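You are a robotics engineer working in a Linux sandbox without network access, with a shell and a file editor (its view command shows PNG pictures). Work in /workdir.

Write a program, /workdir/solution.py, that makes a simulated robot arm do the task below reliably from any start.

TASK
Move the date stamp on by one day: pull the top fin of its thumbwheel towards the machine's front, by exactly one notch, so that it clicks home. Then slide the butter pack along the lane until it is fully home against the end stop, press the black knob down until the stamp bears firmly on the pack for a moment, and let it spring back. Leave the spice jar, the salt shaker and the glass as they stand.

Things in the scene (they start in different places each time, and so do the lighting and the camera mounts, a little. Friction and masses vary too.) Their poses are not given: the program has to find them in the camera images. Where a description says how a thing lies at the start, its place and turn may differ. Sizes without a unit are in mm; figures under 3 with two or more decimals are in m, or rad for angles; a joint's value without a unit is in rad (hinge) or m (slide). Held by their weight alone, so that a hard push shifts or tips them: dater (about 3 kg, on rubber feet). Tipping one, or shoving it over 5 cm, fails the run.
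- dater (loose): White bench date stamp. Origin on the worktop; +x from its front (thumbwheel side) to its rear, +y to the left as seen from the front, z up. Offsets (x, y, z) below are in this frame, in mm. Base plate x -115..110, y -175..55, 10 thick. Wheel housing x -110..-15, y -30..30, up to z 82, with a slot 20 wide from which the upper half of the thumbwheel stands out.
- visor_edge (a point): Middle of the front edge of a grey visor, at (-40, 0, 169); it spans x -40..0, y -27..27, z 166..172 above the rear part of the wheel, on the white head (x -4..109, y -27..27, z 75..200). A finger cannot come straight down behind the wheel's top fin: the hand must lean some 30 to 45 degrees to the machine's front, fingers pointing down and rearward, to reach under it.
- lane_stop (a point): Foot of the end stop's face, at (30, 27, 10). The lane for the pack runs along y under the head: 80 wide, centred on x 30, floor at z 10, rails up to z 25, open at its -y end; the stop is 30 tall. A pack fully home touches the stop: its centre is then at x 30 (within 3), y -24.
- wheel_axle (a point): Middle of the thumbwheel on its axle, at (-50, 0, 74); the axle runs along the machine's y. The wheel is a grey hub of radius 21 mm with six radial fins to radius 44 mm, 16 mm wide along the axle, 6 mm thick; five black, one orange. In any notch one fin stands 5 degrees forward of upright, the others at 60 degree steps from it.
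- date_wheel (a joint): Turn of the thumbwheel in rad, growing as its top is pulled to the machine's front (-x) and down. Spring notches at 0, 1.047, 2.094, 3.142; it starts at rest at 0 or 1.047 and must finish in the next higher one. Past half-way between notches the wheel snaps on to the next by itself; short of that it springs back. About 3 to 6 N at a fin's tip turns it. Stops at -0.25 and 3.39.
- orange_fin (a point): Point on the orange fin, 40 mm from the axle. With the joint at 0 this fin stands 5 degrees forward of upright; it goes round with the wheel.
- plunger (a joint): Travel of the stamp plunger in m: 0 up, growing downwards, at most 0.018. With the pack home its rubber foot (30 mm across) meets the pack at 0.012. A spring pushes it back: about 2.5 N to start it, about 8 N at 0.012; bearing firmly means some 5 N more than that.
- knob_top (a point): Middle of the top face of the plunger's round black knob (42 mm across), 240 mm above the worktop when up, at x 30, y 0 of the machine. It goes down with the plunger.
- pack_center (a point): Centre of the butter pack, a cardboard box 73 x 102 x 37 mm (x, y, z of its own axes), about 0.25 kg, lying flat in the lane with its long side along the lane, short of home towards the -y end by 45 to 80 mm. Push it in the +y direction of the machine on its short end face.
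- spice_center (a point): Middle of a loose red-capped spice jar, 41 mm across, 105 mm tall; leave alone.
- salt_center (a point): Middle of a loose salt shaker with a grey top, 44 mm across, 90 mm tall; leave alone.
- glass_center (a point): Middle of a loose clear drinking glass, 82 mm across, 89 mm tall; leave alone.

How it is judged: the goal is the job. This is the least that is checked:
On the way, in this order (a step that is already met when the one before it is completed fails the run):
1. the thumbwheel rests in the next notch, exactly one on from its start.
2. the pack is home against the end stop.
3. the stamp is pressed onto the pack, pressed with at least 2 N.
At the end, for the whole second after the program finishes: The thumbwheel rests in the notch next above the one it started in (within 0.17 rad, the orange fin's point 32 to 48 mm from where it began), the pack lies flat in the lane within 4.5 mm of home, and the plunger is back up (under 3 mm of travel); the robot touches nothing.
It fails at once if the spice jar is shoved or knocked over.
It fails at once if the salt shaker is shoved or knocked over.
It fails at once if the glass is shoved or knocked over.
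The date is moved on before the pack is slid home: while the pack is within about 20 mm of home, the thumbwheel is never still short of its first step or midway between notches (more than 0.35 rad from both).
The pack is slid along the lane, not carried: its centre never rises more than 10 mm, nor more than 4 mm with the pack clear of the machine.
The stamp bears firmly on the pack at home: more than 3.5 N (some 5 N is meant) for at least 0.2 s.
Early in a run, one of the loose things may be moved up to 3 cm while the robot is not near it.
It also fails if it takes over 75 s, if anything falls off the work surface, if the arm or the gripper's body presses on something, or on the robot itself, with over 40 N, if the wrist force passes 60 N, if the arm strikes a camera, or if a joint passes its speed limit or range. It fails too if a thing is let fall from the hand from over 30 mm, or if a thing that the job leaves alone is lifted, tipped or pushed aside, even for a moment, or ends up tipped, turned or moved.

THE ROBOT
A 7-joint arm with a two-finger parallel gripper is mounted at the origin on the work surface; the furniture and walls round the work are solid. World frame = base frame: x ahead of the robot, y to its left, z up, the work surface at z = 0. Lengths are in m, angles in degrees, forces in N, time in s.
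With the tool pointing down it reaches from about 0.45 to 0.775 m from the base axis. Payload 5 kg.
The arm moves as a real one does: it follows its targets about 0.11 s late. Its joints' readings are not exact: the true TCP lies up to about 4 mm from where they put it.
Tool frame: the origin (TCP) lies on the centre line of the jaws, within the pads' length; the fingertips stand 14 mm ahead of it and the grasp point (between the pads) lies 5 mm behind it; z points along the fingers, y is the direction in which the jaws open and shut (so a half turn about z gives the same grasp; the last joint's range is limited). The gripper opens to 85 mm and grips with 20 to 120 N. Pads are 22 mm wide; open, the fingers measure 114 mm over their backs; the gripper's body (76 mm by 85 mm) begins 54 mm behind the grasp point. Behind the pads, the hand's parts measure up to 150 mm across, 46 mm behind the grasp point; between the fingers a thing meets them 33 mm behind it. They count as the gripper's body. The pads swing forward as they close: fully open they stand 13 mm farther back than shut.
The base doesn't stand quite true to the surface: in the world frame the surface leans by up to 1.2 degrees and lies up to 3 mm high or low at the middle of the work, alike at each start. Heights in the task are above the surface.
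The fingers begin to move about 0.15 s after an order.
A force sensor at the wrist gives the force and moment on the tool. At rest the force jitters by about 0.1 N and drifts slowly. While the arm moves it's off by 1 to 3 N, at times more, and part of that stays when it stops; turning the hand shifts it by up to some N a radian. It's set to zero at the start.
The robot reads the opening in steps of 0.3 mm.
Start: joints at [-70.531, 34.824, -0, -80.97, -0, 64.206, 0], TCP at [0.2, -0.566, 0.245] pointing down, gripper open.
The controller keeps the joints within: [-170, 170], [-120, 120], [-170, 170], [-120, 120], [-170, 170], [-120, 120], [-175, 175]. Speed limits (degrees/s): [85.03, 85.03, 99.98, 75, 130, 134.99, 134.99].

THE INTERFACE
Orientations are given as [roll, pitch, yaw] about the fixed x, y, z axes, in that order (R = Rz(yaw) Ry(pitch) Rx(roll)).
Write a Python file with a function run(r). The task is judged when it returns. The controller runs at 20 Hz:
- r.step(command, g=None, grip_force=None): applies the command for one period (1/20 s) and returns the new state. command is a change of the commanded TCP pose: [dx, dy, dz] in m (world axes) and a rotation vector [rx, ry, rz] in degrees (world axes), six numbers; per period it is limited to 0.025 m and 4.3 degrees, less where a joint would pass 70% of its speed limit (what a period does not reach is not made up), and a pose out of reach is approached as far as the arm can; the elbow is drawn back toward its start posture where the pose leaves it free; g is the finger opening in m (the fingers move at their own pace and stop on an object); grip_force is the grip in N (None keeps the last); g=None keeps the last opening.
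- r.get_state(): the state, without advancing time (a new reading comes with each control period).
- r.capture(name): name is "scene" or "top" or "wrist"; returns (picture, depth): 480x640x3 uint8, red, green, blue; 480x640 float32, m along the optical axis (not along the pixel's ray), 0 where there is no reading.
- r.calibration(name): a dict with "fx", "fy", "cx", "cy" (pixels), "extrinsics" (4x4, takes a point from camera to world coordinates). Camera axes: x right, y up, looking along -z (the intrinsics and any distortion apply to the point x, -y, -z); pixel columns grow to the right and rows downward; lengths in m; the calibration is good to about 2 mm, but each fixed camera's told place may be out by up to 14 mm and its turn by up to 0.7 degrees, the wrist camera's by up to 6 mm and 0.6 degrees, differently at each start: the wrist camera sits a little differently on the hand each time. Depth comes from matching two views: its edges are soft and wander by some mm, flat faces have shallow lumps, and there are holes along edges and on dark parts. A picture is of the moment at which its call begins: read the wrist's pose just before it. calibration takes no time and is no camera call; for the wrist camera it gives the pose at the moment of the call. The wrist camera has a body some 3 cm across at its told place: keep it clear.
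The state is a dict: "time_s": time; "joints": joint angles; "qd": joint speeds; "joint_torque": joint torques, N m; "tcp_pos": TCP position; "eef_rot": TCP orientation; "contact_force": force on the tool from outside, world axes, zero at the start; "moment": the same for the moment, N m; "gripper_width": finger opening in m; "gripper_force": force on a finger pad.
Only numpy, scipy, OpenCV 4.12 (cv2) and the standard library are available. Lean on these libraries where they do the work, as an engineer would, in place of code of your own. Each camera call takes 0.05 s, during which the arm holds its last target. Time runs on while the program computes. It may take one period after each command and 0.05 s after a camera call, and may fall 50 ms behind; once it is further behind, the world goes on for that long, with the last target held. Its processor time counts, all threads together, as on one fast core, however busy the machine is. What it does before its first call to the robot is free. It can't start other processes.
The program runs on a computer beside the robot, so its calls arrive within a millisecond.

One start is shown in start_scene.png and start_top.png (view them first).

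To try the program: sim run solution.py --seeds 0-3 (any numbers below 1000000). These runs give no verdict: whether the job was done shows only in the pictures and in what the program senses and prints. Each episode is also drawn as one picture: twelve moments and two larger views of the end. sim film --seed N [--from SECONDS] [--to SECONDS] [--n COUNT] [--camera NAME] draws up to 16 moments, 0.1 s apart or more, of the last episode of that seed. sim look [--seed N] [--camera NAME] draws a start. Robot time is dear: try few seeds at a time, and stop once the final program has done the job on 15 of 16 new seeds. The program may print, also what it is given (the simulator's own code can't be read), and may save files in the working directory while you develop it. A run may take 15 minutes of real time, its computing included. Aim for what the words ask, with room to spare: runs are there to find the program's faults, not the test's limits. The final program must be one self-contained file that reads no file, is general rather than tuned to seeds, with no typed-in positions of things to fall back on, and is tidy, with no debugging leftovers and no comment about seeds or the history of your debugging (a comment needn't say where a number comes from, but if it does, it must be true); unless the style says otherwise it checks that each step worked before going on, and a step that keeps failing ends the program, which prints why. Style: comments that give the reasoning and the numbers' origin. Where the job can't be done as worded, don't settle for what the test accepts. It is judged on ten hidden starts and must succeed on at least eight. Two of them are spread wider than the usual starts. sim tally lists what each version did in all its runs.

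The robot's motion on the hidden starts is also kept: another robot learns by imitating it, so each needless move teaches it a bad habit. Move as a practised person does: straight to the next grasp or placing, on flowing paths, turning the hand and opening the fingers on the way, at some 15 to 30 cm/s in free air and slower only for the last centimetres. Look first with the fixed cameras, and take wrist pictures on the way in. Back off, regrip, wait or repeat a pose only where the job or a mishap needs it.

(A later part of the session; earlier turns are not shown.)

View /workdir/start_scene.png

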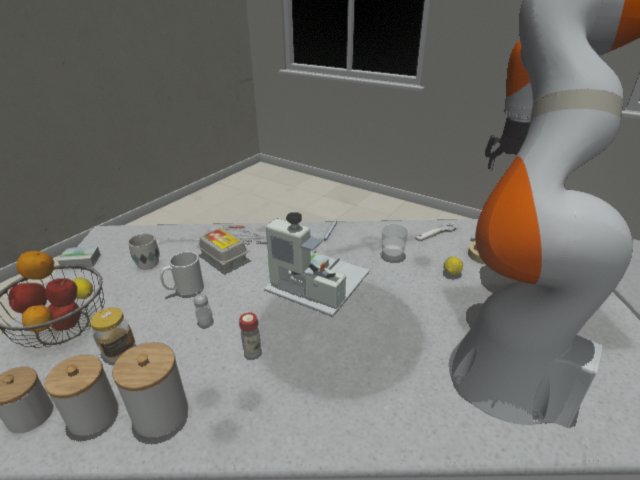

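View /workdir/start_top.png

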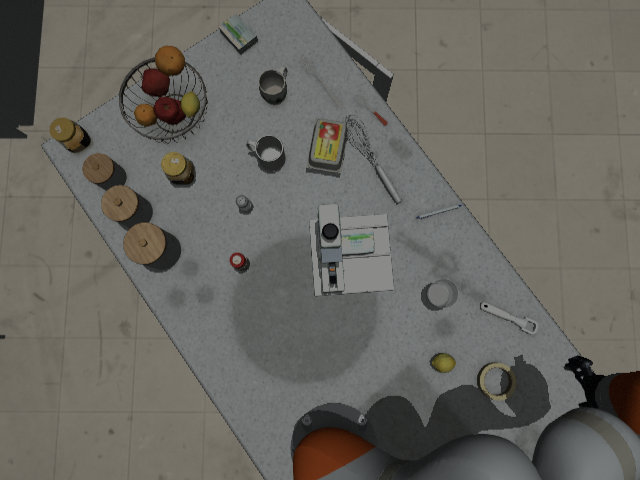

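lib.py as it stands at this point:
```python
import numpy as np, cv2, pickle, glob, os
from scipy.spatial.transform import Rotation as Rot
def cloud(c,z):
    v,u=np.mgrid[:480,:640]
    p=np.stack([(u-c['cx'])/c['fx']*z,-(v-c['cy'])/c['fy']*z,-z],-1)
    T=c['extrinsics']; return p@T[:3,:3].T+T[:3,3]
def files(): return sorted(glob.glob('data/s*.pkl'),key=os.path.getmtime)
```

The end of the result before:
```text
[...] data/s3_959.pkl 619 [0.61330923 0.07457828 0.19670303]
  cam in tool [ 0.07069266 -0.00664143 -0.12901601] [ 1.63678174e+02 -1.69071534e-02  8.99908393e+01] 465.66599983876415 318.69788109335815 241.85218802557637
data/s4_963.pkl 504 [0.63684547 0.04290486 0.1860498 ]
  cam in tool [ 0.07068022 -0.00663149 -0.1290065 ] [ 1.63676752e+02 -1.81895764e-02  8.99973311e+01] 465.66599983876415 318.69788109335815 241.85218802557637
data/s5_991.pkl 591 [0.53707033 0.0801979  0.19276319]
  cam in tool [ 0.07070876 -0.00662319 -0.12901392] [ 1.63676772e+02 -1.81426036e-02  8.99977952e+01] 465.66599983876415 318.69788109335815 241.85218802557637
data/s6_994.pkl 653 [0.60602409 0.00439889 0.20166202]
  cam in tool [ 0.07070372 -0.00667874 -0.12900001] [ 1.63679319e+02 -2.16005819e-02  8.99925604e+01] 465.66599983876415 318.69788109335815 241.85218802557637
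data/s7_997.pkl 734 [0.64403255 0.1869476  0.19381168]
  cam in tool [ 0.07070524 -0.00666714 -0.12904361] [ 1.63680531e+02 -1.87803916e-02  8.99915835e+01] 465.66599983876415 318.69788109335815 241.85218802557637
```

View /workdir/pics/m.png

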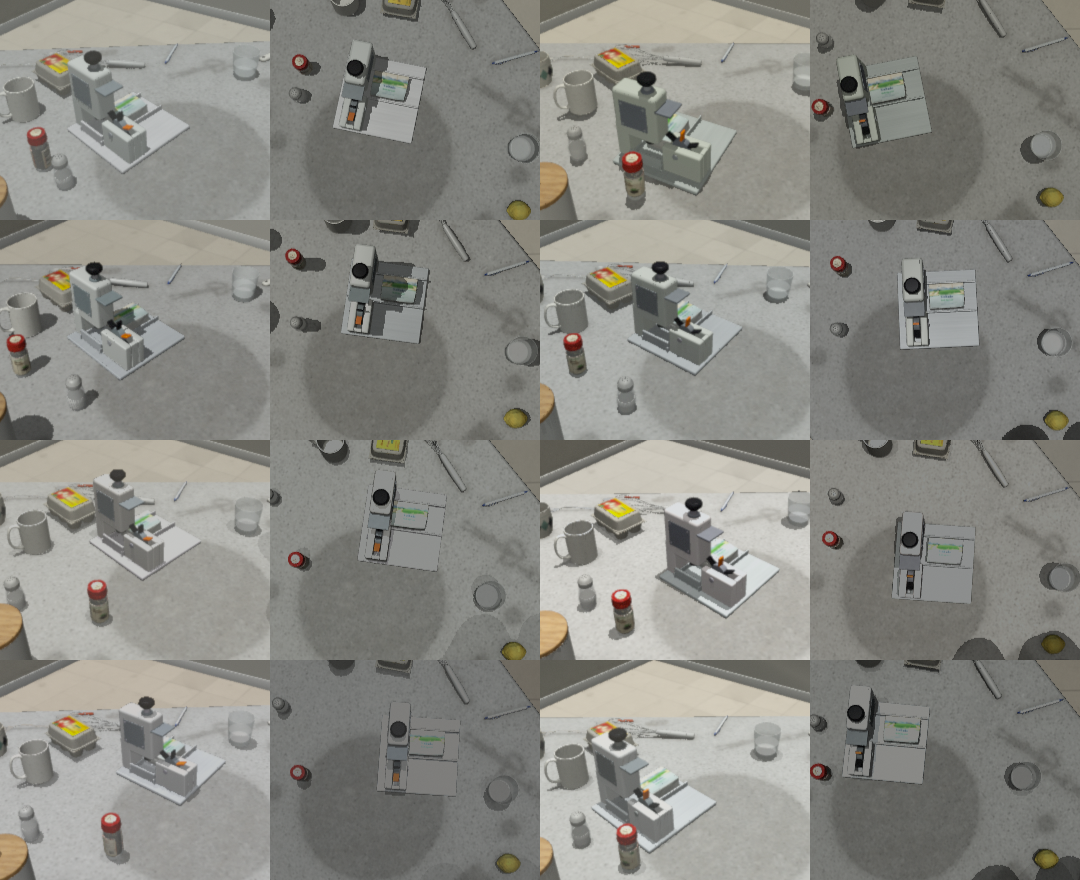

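```bash
cd /workdir; cat > geo.py <<'E'
import numpy as np
from scipy.spatial.transform import Rotation as Rot
def boxpts(lo,hi,s=4):
    g=np.stack(np.meshgrid(*[np.linspace(a,b,max(2,int((b-a)/s)+1)) for a,b in zip(lo,hi)],indexing='ij'),-1).reshape(-1,3)
    return g[((g==lo)|(g==hi)).any(1)]
def link(a,b,r,w):
    o=[]
    for t in np.linspace(0,1,12):
        c=np.array(a)*(1-t)+np.array(b)*t
        for an in np.arange(0,6.28,.6):
            for x in(-w,0,w):
                for s in(1,-1): o.append((x,s*(c[0]+r*np.cos(an)),c[1]+r*np.sin(an)))
    return np.array(o)
def cyl(rx,ry,z0,z1):
    return np.array([(rx*np.cos(a),ry*np.sin(a),z) for a in np.arange(0,6.28,.15) for z in np.linspace(z0,z1,10)])
PAD=boxpts((-11,-8,-24),(11,8,14),2)
HAND=np.vstack([link((7.5,-30),(25.5,-37),7,13.5),link((10,-10),(25.5,-37),3,11),link((25.5,-37),(55,-74),7,13.5),link((55,-74),(30,-94),7,13.5),link((7.5,-30),(13,-88),6,19.5),
  cyl(38,43,-160,-70),cyl(53,53,-230,-160),boxpts((51,-27,-149),(91,13,-109),8)])
BOX=[((-40,-27,166),(0,27,172)),((-4,-27,75),(109,27,200)),((-110,-30,0),(-15,30,82)),((72,-27,0),(109,27,75)),((9,-21,200),(51,21,240)),((-115,-175,0),(110,55,10))]
def sd(P,B):
    return np.min([np.linalg.norm(np.maximum(q:=abs(P-(np.array(a)+b)/2)-(np.array(b)-a)/2,0),axis=1)+np.minimum(q.max(1),0) for a,b in B],0)
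def ori(b,g,c=0):
    # hand pointing to +y and down, b from vertical, camera on top; swung g about z (wrist to the rear), rolled c
    R0=np.array([[0,1,0],[1,0,0],[0,0,-1.]]).T
    return Rot.from_euler('z',g,degrees=True).as_matrix()@Rot.from_euler('x',b,degrees=True).as_matrix()@R0@Rot.from_euler('z',c,degrees=True).as_matrix()
if __name__=='__main__':
    rng=np.random.default_rng(0)
    def samp(k): return np.c_[550+k*70*rng.uniform(-1,1,4000),115+k*120*rng.uniform(-1,1,4000),np.radians(k*14*rng.uniform(-1,1,4000))]
    def reach(S,tcp,R):
        w=tcp-285.4*R[:,2];c,s=np.cos(S[:,2]),np.sin(S[:,2])
        return np.sqrt((S[:,0]+c*w[0]-s*w[1])**2+(S[:,1]+s*w[0]+c*w[1])**2+(w[2]-360)**2)
    S1,S2=samp(1),samp(1.5)
    for a in(30,35):
        R=Rot.from_euler('y',-a,degrees=True).as_matrix()@np.diag([1,-1,-1.]);print('front lean',a,(reach(S1,np.array([-65,0,122]),R)>411).mean())
    for b in(45,55,60,65,70):
      for g in(-20,-10,0,10,20,30):
        s=''
        for c in(-30,-15,0,15,30):
            R=ori(b,g,c);low=(PAD@R.T+0)[:,2].min()
            tip=np.array([-36,1,0.]);tcp=tip-14*R[:,2];tcp[2]=103-low
            cl=min(sd(np.vstack([HAND,PAD])@R.T+tcp+[dx,0,0],BOX).min() for dx in(0,-18,-36))
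            s+='%6.1f'%cl
        e=tcp+[-36,0,0]
        print(b,g,s,'  reach %.3f %.3f'%((reach(S1,e,R)>418).mean(),(reach(S2,e,R)>418).mean()))
E
python3 geo.py
python3 -c "
from lib import *
for f in files():
    d=pickle.load(open(f,'rb'));c,p,z=d['wrist'];s=d['state'];R=Rot.from_euler('xyz',s['eef_rot'],degrees=True).as_matrix()
    P=(cloud(c,z)-s['tcp_pos'])@R*1e3
    o=[]
    for sg in(1,-1):
        m=(z>0)&(z<.2)&(P[...,1]*sg>0)&(P[...,2]>-15)&(P[...,2]<15)
        Q=P[m];o+=[np.percentile(Q[:,0],[2,50,90]),np.percentile(Q[:,1]*sg,[3,50,97]),np.percentile(Q[:,2],[98])]
    print(np.concatenate(o).round(1))
"
```

```text
front lean 30 0.19775
front lean 35 0.099
45 -20   -2.8  -1.8   0.8   1.1   0.2   reach 0.533 0.577
45 -10   -2.8  -1.8   0.0  -0.3  -0.9   reach 0.761 0.724
45 0   -4.0  -2.9  -1.9  -0.9  -1.7   reach 0.930 0.848
45 10   -8.3  -9.0  -6.3  -4.7  -2.7   reach 0.993 0.935
45 20  -13.6 -14.8 -12.5  -9.9  -7.5   reach 1.000 0.983
45 30  -19.9 -19.7 -20.2 -16.7 -13.7   reach 1.000 1.000
55 -20    2.5   5.4   8.9   8.4   6.7   reach 0.532 0.575
55 -10    0.4   5.4   8.6   6.9   3.9   reach 0.789 0.740
55 0   -1.2   2.8   2.9   5.3   3.0   reach 0.946 0.862
55 10   -2.8  -2.9  -3.1  -1.2   1.5   reach 0.998 0.946
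55 20   -8.1  -8.6  -8.1  -7.3  -4.5   reach 1.000 0.989
55 30  -15.0 -15.5 -14.9 -13.9 -11.0   reach 1.000 1.000
60 -20    6.0   9.1  13.1  12.2   9.9   reach 0.558 0.588
60 -10    4.6   9.1  12.8  10.6   7.2   reach 0.813 0.757
60 0    1.8   5.5   5.5   7.5   6.6   reach 0.956 0.874
60 10   -1.3  -0.8  -1.1   0.8   2.6   reach 0.999 0.955
60 20   -5.2  -6.7  -6.8  -5.3  -3.3   reach 1.000 0.992
60 30  -11.6 -13.3 -13.0 -12.3  -9.5   reach 1.000 1.000
65 -20   10.2  12.9  17.0  15.8  13.1   reach 0.589 0.603
65 -10    8.7  13.0  15.1  14.4  10.9   reach 0.842 0.779
65 0    6.6   7.8   7.7   9.5  10.2   reach 0.968 0.889
65 10    2.7   0.6   0.9   2.3   3.1   reach 1.000 0.963
65 20   -3.4  -4.6  -5.1  -3.4  -2.8   reach 1.000 0.997
65 30   -9.5 -11.1 -11.7 -10.5  -8.1   reach 1.000 1.000
70 -20   14.2  16.3  20.5  19.3  16.2   reach 0.630 0.625
70 -10   13.0  16.4  17.3  17.0  14.2   reach 0.874 0.802
70 0   10.6  10.4  10.0  10.2  10.6   reach 0.980 0.904
70 10    3.3   3.5   3.4   3.2   3.6   reach 1.000 0.970
70 20   -2.4  -2.4  -2.7  -3.0  -2.2   reach 1.000 0.998
70 30   -8.0  -9.3  -9.8  -8.8  -7.8   reach 1.000 1.000
[-24.3  -0.1   7.3  45.   45.7  62.4   6.8 -25.4   1.9   7.1  39.9  40.8
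  58.7   9.5]
[-24.7   1.4   8.2  38.9  39.6  58.2   8.3 -25.8   1.1   8.   45.6  46.4
  66.3   8.5]
[-23.9  -1.5   5.5  44.   44.7  61.8   6.8 -28.9   0.6   5.9  40.9  41.7
  59.9  10.4]
[-23.4   3.2  10.7  43.1  43.9  64.9   7.2 -20.4   4.1  10.6  41.5  42.2
  65.8   9. ]
[-15.5   4.1  11.6  43.2  43.9  59.2   8.1 -13.8   6.2  11.3  41.6  42.3
  59.2   9.7]
[-13.7   6.7  14.   44.5  45.2  60.5   7.6 -10.3   9.4  14.6  40.3  41.
  59.    9.2]
[-25.7   2.6   9.9  44.8  45.6  66.4   9.9 -28.5   1.6   9.8  40.1  40.9
  64.6  10.8]
[-22.4   3.8  10.3  41.2  41.9  60.7  10.9 -22.8   3.6  10.2  43.2  44.
  62.   10.4]
```

```bash
cd /workdir; cat > geo2.py <<'E'
from geo import *
ALL=np.vstack([HAND,PAD])
for b in(55,60,65,70):
  for g in(-25,-15,-5,5,15):
    s=''
    for c in(45,60,75,90,105,120):
        R=ori(b,g,c);Q=PAD@R.T
        tcp=np.array([0,1,0.])-14*R[:,2];tcp[2]=101-Q[:,2].min()
        near=Q[Q[:,1]+tcp[1]>-8];tcp[0]=-46.5-near[:,0].min()
        d=[sd(ALL@R.T+tcp+[dx,0,0],BOX) for dx in(0,-18,-36)]
        k=np.argmin([x.min() for x in d]);i=d[k].argmin()
        s+='%6.1f'%d[k].min()+'%-16s'%str(ALL[i].round().astype(int).tolist()).replace(' ','')
    print(b,g,s)
print(ori(0,0,90))
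E
python3 geo2.py
```

```text
55 -25    3.4[20,-14,-41]       0.0[14,-29,-36]      -2.9[14,-32,-40]      -1.4[14,-37,-40]      -2.5[0,-37,-40]       -3.0[-14,-32,-37]   
55 -15    4.1[20,-14,-41]      -0.9[14,-27,-41]      -2.9[14,-32,-40]      -2.3[14,-37,-40]      -2.5[0,-37,-40]       -3.0[-14,-32,-37]   
55 -5    2.5[14,-23,-40]      -2.1[14,-31,-38]      -2.9[14,-32,-40]      -2.4[0,-37,-40]       -2.5[0,-37,-40]       -3.0[-14,-32,-37]   
55 5    0.9[14,-26,-39]      -3.0[14,-32,-37]      -2.9[14,-32,-40]      -2.4[14,-35,-42]      -2.9[-14,-32,-40]     -3.0[-14,-32,-37]   
55 15   -1.4[20,14,-30]       -3.0[14,-32,-37]      -2.9[14,-32,-40]      -3.0[14,-35,-44]      -2.9[-14,-32,-40]     -7.0[14,-37,-40]    
60 -25    7.6[20,-14,-41]       2.1[14,-31,-33]      -1.3[14,-37,-40]       2.1[0,-37,-40]        2.2[0,-37,-40]       -2.3[-14,-34,-36]   
60 -15    7.6[14,-23,-40]       1.1[14,-29,-38]      -0.9[14,-37,-40]       0.0[0,-37,-40]        1.8[-14,-37,-40]     -1.9[-14,-34,-36]   
60 -5    5.5[14,-27,-37]      -0.9[14,-32,-37]      -0.8[14,-34,-36]       0.1[0,-37,-40]       -1.1[-14,-37,-40]     -2.1[-14,-34,-36]   
60 5    3.1[14,-29,-37]      -2.1[14,-34,-36]      -1.3[14,-37,-40]      -0.5[14,-37,-40]      -0.8[-14,-34,-36]     -2.3[-14,-34,-36]   
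60 15   -0.5[20,12,-27]       -1.9[14,-34,-36]      -1.6[14,-35,-40]      -1.5[14,-39,-44]      -2.6[14,-39,-43]      -4.7[14,-31,-33]    
65 -25   11.3[11,8,14]          4.5[14,-31,-33]       1.8[14,-34,-36]       5.2[0,-37,-40]        5.6[-14,-34,-36]      1.8[-14,-34,-36]   
65 -15   10.2[14,-26,-34]       3.2[14,-32,-37]       2.7[14,-34,-36]       4.7[0,-37,-40]        3.5[-14,-34,-36]      2.7[-14,-34,-36]   
65 -5    8.2[14,-29,-36]       1.8[14,-34,-36]       2.9[14,-34,-36]       5.4[0,-37,-40]        2.2[-14,-34,-36]      2.8[-14,-34,-36]   
65 5    5.8[14,-31,-33]       2.8[14,-34,-36]       2.2[14,-34,-36]       4.3[14,-37,-40]       2.9[-14,-34,-36]      1.8[-14,-34,-36]   
65 15   -0.3[20,12,-27]       -0.6[20,10,-24]        1.0[20,6,-24]         1.9[14,-37,-40]       0.2[14,-37,-40]      -2.9[14,-28,-30]    
70 -25   11.2[11,8,14]          7.7[14,-31,-33]       6.6[14,-34,-36]      10.1[0,-37,-40]        8.5[-14,-34,-36]      6.3[-14,-34,-36]   
70 -15   12.8[14,-30,-32]       6.5[14,-31,-33]       7.8[14,-34,-36]      10.2[0,-37,-40]        7.5[-14,-34,-36]      7.1[-14,-31,-33]   
70 -5   10.9[14,-31,-33]       6.8[14,-34,-36]       8.1[14,-34,-36]      10.9[0,-37,-40]        7.5[-14,-34,-36]      7.3[-14,-31,-33]   
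70 5    6.2[11,18,-18]        7.0[20,10,-24]        7.4[14,-34,-36]       9.5[20,-10,-24]       7.4[20,-10,-24]       5.4[14,-28,-30]    
70 15   -0.1[11,20,-21]        0.8[20,10,-24]        1.8[20,6,-24]         3.6[20,-12,-27]       0.9[20,-12,-27]      -0.1[14,-28,-30]    
[[ 1.00000000e+00  2.22044605e-16  0.00000000e+00]
 [ 2.22044605e-16 -1.00000000e+00  0.00000000e+00]
 [ 0.00000000e+00  0.00000000e+00 -1.00000000e+00]]
```

```bash
cd /workdir; cat > kin.py <<'E'
import numpy as np
from scipy.spatial.transform import Rotation as Rot
AX=np.array([[0,0,1],[0,1,0],[0,0,1],[0,-1,0],[0,0,1],[0,1,0],[0,0,1.]]);L=[.36,0,.42,0,.4,0,.2854]
Q0=np.radians([-70.531,34.824,0,-80.97,0,64.206,0])
def fk(q,links=False):
    R=np.eye(3);p=np.zeros(3);P=[];A=[]
    for i in range(7):
        P.append(p.copy());A.append(R@AX[i]);R=R@Rot.from_rotvec(AX[i]*q[i]).as_matrix();p=p+R[:,2]*L[i]
    R=R@np.diag([-1,-1,1.])
    J=np.array([np.r_[np.cross(a,p-o),a] for a,o in zip(A,P)]).T
    return p,R,J
def ik(q,p1,R1,n=30):
    p0,R0,_=fk(q);rv=Rot.from_matrix(R1@R0.T).as_rotvec();Q=[]
    for t in np.linspace(0,1,n+1)[1:]:
        pt=p0+t*(p1-p0);Rt=Rot.from_rotvec(rv*t).as_matrix()@R0
        for k in range(3):
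            p,R,J=fk(q);e=np.r_[pt-p,Rot.from_matrix(Rt@R.T).as_rotvec()];Ji=np.linalg.pinv(J)
            d=np.zeros(7);d[2]=-q[2]*.3
            q=q+Ji@e+(np.eye(7)-Ji@J)@d
        Q.append(q)
    return q,np.degrees(Q)
if __name__=='__main__':
    from geo import ori
    print(fk(Q0)[:2])
    for (x,y,f) in[(.55,.11,0),(.485,.08,-3),(.62,0,-15),(.62,.23,15),(.56,.23,-15),(.5,0,15)]:
        M=Rot.from_euler('z',f,degrees=True).as_matrix()
        for c in(30,45,90):
            q,Q=ik(Q0,np.array([x,y,0])+M@[-.036,-.012,.112],M@ori(70,0,c))
            print(x,y,f,c,np.degrees(q).round(),abs(np.diff(Q,axis=0)).max(0).round(1))
E
python3 kin.py
```

```text
(array([ 0.1999747 , -0.56568363,  0.24532751]), array([[ 3.33296792e-01, -9.42821960e-01,  3.30544298e-17],
       [-9.42821960e-01, -3.33296792e-01, -1.04974923e-16],
       [ 9.67203695e-17,  0.00000000e+00, -1.00000000e+00]]))
0.55 0.11 0 30 [ -21.   60.    4.  -94.   62.   77. -124.] [3.  2.2 1.  3.3 3.2 1.7 5.2]
0.55 0.11 0 45 [ -21.   60.    4.  -94.   62.   77. -109.] [2.9 2.2 0.9 3.1 2.9 1.7 4.4]
0.55 0.11 0 90 [-21.  60.   4. -94.  62.  77. -64.] [2.5 2.3 0.6 2.6 2.3 1.5 2.3]
0.485 0.08 -3 30 [ -28.   57.    4. -105.   61.   75. -131.] [3.1 2.  1.  3.3 3.1 1.3 5.4]
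0.485 0.08 -3 45 [ -28.   57.    4. -105.   61.   75. -116.] [3.  2.  0.9 3.  2.8 1.4 4.6]
0.485 0.08 -3 90 [ -28.   57.    4. -105.   61.   75.  -71.] [2.6 2.1 0.6 2.3 2.1 1.3 2.5]
0.62 0 -15 30 [ -29.   63.    3.  -87.   67.   77. -119.] [2.4 2.3 1.  3.3 3.3 1.8 5. ]
0.62 0 -15 45 [ -29.   63.    4.  -87.   67.   77. -104.] [2.3 2.3 0.9 3.1 3.  1.8 4.2]
0.62 0 -15 90 [-30.  63.   4. -87.  67.  77. -59.] [2.1 2.3 0.6 2.4 2.4 1.5 2.2]
0.62 0.23 15 30 [  -6.   69.    3.  -69.   60.   86. -110.] [3.3 3.2 1.  6.1 3.1 2.5 5. ]
0.62 0.23 15 45 [ -6.  69.   3. -69.  60.  86. -95.] [3.1 3.3 0.9 5.9 2.8 2.5 4.2]
0.62 0.23 15 90 [ -6.  69.   4. -69.  60.  86. -50.] [2.8 3.3 0.7 5.2 2.3 2.2 2. ]
0.56 0.23 -15 30 [  -7.   56.    4. -109.   93.   65. -134.] [3.7 2.4 1.  4.3 4.2 2.1 5.7]
0.56 0.23 -15 45 [  -7.   56.    4. -109.   93.   65. -119.] [3.5 2.4 0.9 4.  4.1 1.7 5. ]
0.56 0.23 -15 90 [  -8.   56.    5. -109.   93.   65.  -74.] [3.3 2.5 0.7 3.3 4.1 1.6 3.5]
0.5 0 15 30 [ -30.   65.    4.  -81.   42.   93. -124.] [2.8 1.8 1.  2.6 2.8 1.6 5.4]
0.5 0 15 45 [ -30.   65.    4.  -81.   42.   93. -109.] [2.7 1.9 0.9 2.6 2.5 1.7 4.6]
0.5 0 15 90 [-30.  65.   3. -81.  42.  93. -64.] [2.3 2.1 0.6 2.2 1.7 1.6 2.5]
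```

```bash
cd /workdir; mkdir -p ex; cat > ex1.py <<'E'
import numpy as np, pickle, os, cv2
from scipy.spatial.transform import Rotation as Rot
def cloud(c,z):
    v,u=np.mgrid[:480,:640]
    p=np.stack([(u-c['cx'])/c['fx']*z,-(v-c['cy'])/c['fy']*z,-z],-1)
    T=c['extrinsics']; return p@T[:3,:3].T+T[:3,3]
def run(r):
    log=[];shots=[]
    c=r.calibration('top');p,z=r.capture('top');P=cloud(c,z)
    m=(z>0)&(P[...,2]>.165)&(P[...,2]<.23)&(P[...,0]>.35)&(P[...,0]<.9)&(abs(P[...,1])<.3)
    (cx,cy),(w,h),a=cv2.minAreaRect(P[m][:,:2].astype('f4'))
    if w<h:a+=90
    a=(a+90)%180-90
    M=Rot.from_euler('z',a,degrees=True);o=np.array([cx,cy,0])-M.apply([.04,0,0]);print(o,a)
    s=r.get_state();cur=np.r_[s['tcp_pos'],s['eef_rot']];cur[3]%=360
    def shot(tag):
        s=r.get_state();c=r.calibration('wrist');shots.append((tag,s,c)+tuple(r.capture('wrist')))
    def go(p,b,g,T,snap=()):
        nonlocal cur
        t=np.r_[o+M.apply(p),180+b,0,a+g];c0=cur.copy();n=int(T*20)
        for i in range(1,n+1):
            u=i/n;nx=c0+(t-c0)*(3*u*u-2*u**3)
            rv=(Rot.from_euler('xyz',nx[3:],degrees=True)*Rot.from_euler('xyz',cur[3:],degrees=True).inv()).as_rotvec(degrees=True)
            s=r.step(np.r_[nx[:3]-cur[:3],rv],g=0.,grip_force=40);cur=nx;log.append((cur,s))
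            if i in snap:shot('mov')
    def wait(n):
        for i in range(n):log.append((cur,r.step(np.zeros(6))))
    go([-.036,-.15,.17],70,-10,3.2,(30,38,46));wait(8);shot('a')
    go([-.036,-.07,.135],70,-10,.8,(8,));wait(8);shot('b')
    go([0,-.11,.11],40,0,1);wait(6);shot('c')
    go([.03,-.17,.1],8,0,1);wait(6);shot('d')
    go([.03,-.12,.33],0,0,1.5);wait(6);shot('e')
    go([.03,0,.3],0,0,1);wait(6);shot('f')
    pickle.dump((o,a,log,shots),open('/workdir/ex/e1.pkl','wb'))
E
sim run ex1.py --seeds 0-0; python3 -c "
from lib import *
o,a,log,sh=pickle.load(open('ex/e1.pkl','rb'))
im=[s[3][...,::-1] for s in sh];im+=[im[0]*0]*(12-len(im))
cv2.imwrite('pics/m.png',np.vstack([np.hstack(im[i:i+3]) for i in range(0,12,3)]))
for c,s in log[::3]:print('%.2f'%s['time_s'],((s['tcp_pos']-c[:3])*1e3).round(1),((s['eef_rot']-c[3:]+180)%360-180).round(1),s['contact_force'].round(1),s['joints'].round(),round(s['gripper_width'],4))
"; ls pics
```

View /workdir/pics/m.png

```text
seed 0: ran (12.35 s)
  peaks (forces smoothed over 0.04 s; joint_speed as a share of its limit): {'wrist_N': 3.64, 'joint_speed': 0.44}
  printed:
    [0.56968607 0.14409463 0.        ] -10.602348327636719
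seed 0 drawn, picture: /workdir/pics/film_9_0.png
1 run
0.10 [-0.2 -0.4  0.1] [-0. -0. -0.] [-0.1 -0.2  0.1] [-71.  35.   0. -81.   0.  64.  -0.] 0.0855
0.25 [-2.3 -4.2  0.5] [-0.5  0.  -0.4] [-0.1 -0.4 -0.1] [-71.  35.   0. -81.   0.  64.  -0.] 0.0798
0.40 [-4.5 -8.4  1. ] [-1.   0.  -0.7] [-0.8 -0.5  0.6] [-71.  34.   1. -83.   1.  63.  -1.] 0.0591
0.55 [ -6.6 -12.2   1.5] [-1.5  0.  -1.1] [-0.4 -0.1 -0.8] [-71.  33.   2. -85.   2.  62.  -2.] 0.0362
0.70 [ -8.4 -15.6   2. ] [-1.9  0.  -1.4] [-1.2 -0.4  0.3] [-72.  31.   4. -88.   4.  61.  -4.] 0.0123
0.85 [ -9.9 -18.4   2.3] [-2.2  0.  -1.6] [-0.3 -1.3  0.5] [-73.  30.   6. -91.   7.  60.  -7.] 0.0
1.00 [-11.1 -20.8   2.7] [-2.5  0.  -1.8] [-0.3  0.1 -0.3] [-74.  28.   8. -95.  10.  58. -10.] 0.0
1.15 [-12.1 -22.8   2.9] [-2.8  0.  -2. ] [-0.1  0.   0.6] [-75.  27.  10. -99.  14.  57. -14.] 0.0
1.30 [-12.9 -24.3   3. ] [-3.   0.  -2.1] [-2.2 -0.3  0.4] [ -76.   27.   13. -102.   18.   56.  -18.] 0.0
1.45 [-13.5 -25.3   3.2] [-3.1  0.  -2.2] [-1.1 -1.2  0.7] [ -77.   27.   16. -105.   22.   55.  -23.] 0.0
1.65 [ -9.5 -17.5   2.2] [-2.2  0.1 -1.5] [-1.3  0.4  1.9] [ -77.   27.   20. -109.   27.   55.  -28.] 0.0
1.80 [-13.6 -25.7   3.2] [-3.1  0.  -2.2] [-2.4  0.3  0.7] [ -77.   29.   22. -110.   30.   54.  -31.] 0.0
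1.95 [-13.6 -25.7   3.1] [-3.2  0.  -2.2] [-0.1 -0.3  0.4] [ -77.   31.   25. -112.   33.   54.  -35.] 0.0
2.15 [-11.6 -21.7   2.7] [-2.7  0.  -1.9] [-3.7 -1.7  1.5] [ -76.   34.   29. -113.   37.   53.  -39.] 0.0
2.30 [-12.5 -23.6   3. ] [-2.9  0.  -2. ] [-1.9  0.7  2. ] [ -74.   37.   31. -114.   39.   52.  -41.] 0.0
2.45 [-11.7 -22.    2.7] [-2.7  0.  -1.9] [-2.   0.4  0.7] [ -73.   41.   33. -113.   41.   52.  -44.] 0.0
2.65 [-10.  -18.9   2.4] [-2.3 -0.  -1.6] [-2.1 -1.3  1.7] [ -70.   45.   35. -113.   43.   51.  -46.] 0.0
2.80 [ -9.1 -17.1   2.2] [-2.1  0.  -1.5] [-1.2 -0.5  0.1] [ -68.   49.   37. -111.   44.   51.  -47.] 0.0
2.95 [ -7.5 -14.    1.8] [-1.7  0.  -1.2] [-1.4 -0.4  1.6] [ -66.   52.   38. -110.   45.   51.  -48.] 0.0
3.10 [ -5.6 -10.4   1.4] [-1.3  0.  -0.9] [-1.4  0.3  1.5] [ -64.   55.   39. -109.   45.   52.  -49.] 0.0
3.25 [-3.5 -6.4  0.8] [-0.8  0.  -0.6] [-1.8 -0.8  1.4] [ -63.   57.   39. -108.   46.   52.  -50.] 0.0
3.40 [-1.1 -1.9  0.2] [-0.2  0.  -0.2] [-2.2 -0.8  1.3] [ -62.   58.   39. -107.   46.   52.  -50.] 0.0
3.55 [-0.1 -0.  -0. ] [-0.  0.  0.] [-2.3 -1.1  1.3] [ -61.   58.   39. -107.   46.   52.  -50.] 0.0
3.70 [-0.  0. -0.] [-0.  0.  0.] [-2.5 -1.   1.4] [ -61.   58.   39. -107.   46.   52.  -51.] 0.0
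3.90 [-0.2 -0.8  0.4] [0. 0. 0.] [-2.5 -1.5  1.4] [ -61.   58.   39. -107.   47.   53.  -51.] 0.0
4.05 [-1.4 -8.   3.5] [-0. -0. -0.] [-2.5 -2.4  2.1] [ -61.   58.   39. -107.   47.   52.  -51.] 0.0
4.20 [ -2.3 -13.1   5.7] [-0. -0. -0.] [-1.9 -2.3  2.2] [ -59.   59.   39. -107.   48.   50.  -52.] 0.0
4.40 [ -2.2 -12.3   5.4] [ 0. -0.  0.] [-3.2 -2.3  2. ] [ -58.   61.   40. -108.   50.   47.  -54.] 0.0
4.55 [ -2.  -10.9   4.9] [ 0. -0.  0.] [-1.6  0.2  0.6] [ -56.   62.   41. -109.   51.   44.  -55.] 0.0
4.70 [-0.8 -3.8  1.8] [0. 0. 0.] [-2.4 -0.4  1. ] [ -55.   64.   41. -109.   53.   42.  -56.] 0.0
4.85 [-0.1 -0.1  0.1] [0. 0. 0.] [-2.3 -1.1  1.2] [ -55.   64.   41. -109.   53.   42.  -57.] 0.0
5.00 [ 0.  0. -0.] [0. 0. 0.] [-2.4 -1.1  1.4] [ -54.   64.   41. -109.   53.   42.  -57.] 0.0
5.20 [-0.2  0.3  0.1] [ 0.2  0.  -0.1] [-2.6 -1.1  1.1] [ -54.   64.   41. -109.   53.   42.  -57.] 0.0
5.35 [-2.   3.1  1.5] [ 2.   0.  -0.7] [-2.9 -0.7  1.3] [ -54.   63.   40. -109.   53.   42.  -56.] 0.0
5.50 [-3.5  5.5  2.6] [ 3.5  0.  -1.2] [-3.4 -1.5  1.3] [ -51.   60.   38. -107.   51.   43.  -52.] 0.0
5.65 [-4.2  6.6  3. ] [ 4.3  0.  -1.4] [-3.1 -1.1  1.8] [ -47.   56.   35. -105.   47.   43.  -47.] 0.0
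5.80 [-4.2  6.6  3.1] [ 4.2  0.  -1.4] [-1.8 -1.4  1.7] [ -42.   53.   31. -103.   43.   44.  -41.] 0.0
5.95 [-3.3  5.3  2.5] [ 3.4  0.  -1.1] [-1.2 -1.1  1.9] [ -37.   50.   27. -101.   38.   45.  -36.] 0.0
6.10 [-1.6  2.8  1.4] [ 1.7 -0.  -0.5] [-1.7 -0.4  1.5] [-34.  49.  24. -99.  35.  45. -33.] 0.0
6.25 [-0.   0.4  0.2] [ 0.2 -0.  -0. ] [-2.4 -1.   1.2] [-32.  48.  23. -98.  34.  45. -31.] 0.0
6.40 [-0.  0.  0.] [ 0. -0.  0.] [-2.5 -1.   0.8] [-32.  48.  23. -98.  33.  45. -31.] 0.0
6.60 [-0.5  1.5  0.1] [ 0.8  0.  -0. ] [-2.8 -1.2  0.4] [-32.  48.  23. -98.  33.  45. -31.] 0.0
6.75 [-1.7  5.5  0.6] [ 2.8  0.  -0. ] [-2.8 -1.2  0.6] [-31.  47.  21. -98.  32.  45. -29.] 0.0
6.90 [-2.6  8.2  0.9] [ 4.1  0.1 -0. ] [-3.1 -1.   1.9] [-27.  46.  18. -97.  29.  44. -25.] 0.0
7.05 [-2.9  9.3  0.9] [4.6 0.1 0. ] [-2.5 -1.5  1.4] [-22.  44.  14. -96.  24.  44. -20.] 0.0
7.20 [-2.7  8.7  0.9] [4.3 0.1 0. ] [-2.9 -0.8  0.9] [-17.  43.   9. -95.  19.  44. -14.] 0.0
7.35 [-1.9  6.4  0.7] [3.1 0.  0. ] [-1.6 -0.7  1. ] [-12.  43.   5. -94.  14.  44.  -8.] 0.0
7.50 [-0.6  2.5  0.3] [1.1 0.  0. ] [-2.2 -0.4  0.4] [ -9.  43.   2. -93.  11.  44.  -5.] 0.0
7.65 [-0.   0.3 -0. ] [0.1 0.  0. ] [-2.5 -0.7  0.1] [ -8.  43.   1. -93.  10.  44.  -4.] 0.0
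7.80 [ 0.  0. -0.] [0. 0. 0.] [-2.3 -0.5  0.1] [ -8.  43.   1. -93.  10.  44.  -3.] 0.0
8.00 [-0.3 -1.  -5. ] [0.2 0.  0. ] [-2.8 -1.2 -1. ] [ -8.  43.   2. -93.  10.  44.  -3.] 0.0
8.15 [ -0.6  -2.6 -11.9] [ 0.4  0.  -0. ] [-3.3 -1.6 -1. ] [ -7.  42.   1. -93.   9.  46.  -2.] 0.0
8.30 [ -0.8  -3.6 -17.2] [0.6 0.  0. ] [-2.  -1.4 -0.5] [ -6.  40.   1. -92.   8.  48.  -1.] 0.0
8.45 [ -0.8  -4.4 -20.6] [0.7 0.  0. ] [-3.6 -1.2 -0.1] [ -5.  37.   0. -91.   7.  51.   2.] 0.0
8.60 [ -0.8  -4.7 -22.3] [0.8 0.  0. ] [-2.2 -1.5 -0.7] [ -3.  35.  -0. -90.   6.  55.   4.] 0.0
8.75 [ -0.7  -4.7 -22.1] [0.8 0.  0. ] [-1.3 -0.5  0.6] [ -1.  32.  -1. -88.   5.  59.   6.] 0.0
8.90 [ -0.7  -4.3 -20.1] [0.7 0.  0. ] [-2.4 -1.5  0.1] [  0.  31.  -1. -86.   3.  63.   8.] 0.0
9.05 [ -0.5  -3.4 -16.4] [ 0.6 -0.   0. ] [-3.2 -1.4  1.1] [  1.  29.  -1. -83.   2.  67.  10.] 0.0
9.20 [ -0.3  -2.2 -10.8] [ 0.4 -0.   0. ] [-2.3 -1.3  0.5] [  2.  28.  -1. -81.   1.  71.  11.] 0.0
9.35 [-0.  -0.7 -3.5] [ 0.1 -0.   0. ] [-2.1 -0.5  1. ] [  3.  28.  -1. -80.   1.  73.  12.] 0.0
9.50 [ 0.   0.  -0.1] [ 0. -0.  0.] [-2.6 -0.8  0. ] [  3.  28.  -1. -79.   1.  73.  12.] 0.0
9.65 [-0.   0.1 -0.1] [0. 0. 0.] [-2.5 -0.9 -0.1] [  3.  28.  -1. -79.   1.  73.  12.] 0.0
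9.85 [-1.  -5.6  1.4] [-0. -0. -0.] [-2.7 -2.1  0.6] [  3.  28.  -1. -79.   0.  73.  12.] 0.0
10.00 [ -2.2 -12.4   3.2] [-0. -0. -0.] [-2.7 -1.  -0.2] [  4.  28.  -1. -79.   0.  73.  14.] 0.0
10.15 [ -2.9 -16.3   4.1] [-0. -0. -0.] [-2.6 -0.3 -0.6] [  6.  29.  -0. -78.   0.  73.  16.] 0.0
10.30 [ -3.1 -17.    4.3] [-0.  0.  0.] [-2.4 -1.3  0.4] [  8.  30.   0. -77.  -0.  72.  18.] 0.0
10.45 [ -2.7 -14.6   3.7] [0. 0. 0.] [-2.7  0.2 -0.6] [ 10.  32.   0. -76.  -0.  72.  21.] 0.0
10.60 [-1.7 -9.2  2.3] [0. 0. 0.] [-1.9 -0.3 -0.2] [ 12.  33.   1. -75.  -0.  72.  23.] 0.0
10.75 [-0.4 -1.5  0.3] [0. 0. 0.] [-2.4 -0.1  0.1] [ 12.  34.   1. -74.  -0.  72.  24.] 0.0
10.90 [-0. -0. -0.] [ 0.  0. -0.] [-2.4 -0.7  0.1] [ 13.  34.   1. -74.  -0.  72.  24.] 0.0
d.png
film_9_0.png
look_1.png
look_2.png
look_3.png
look_4.png
m.png
```

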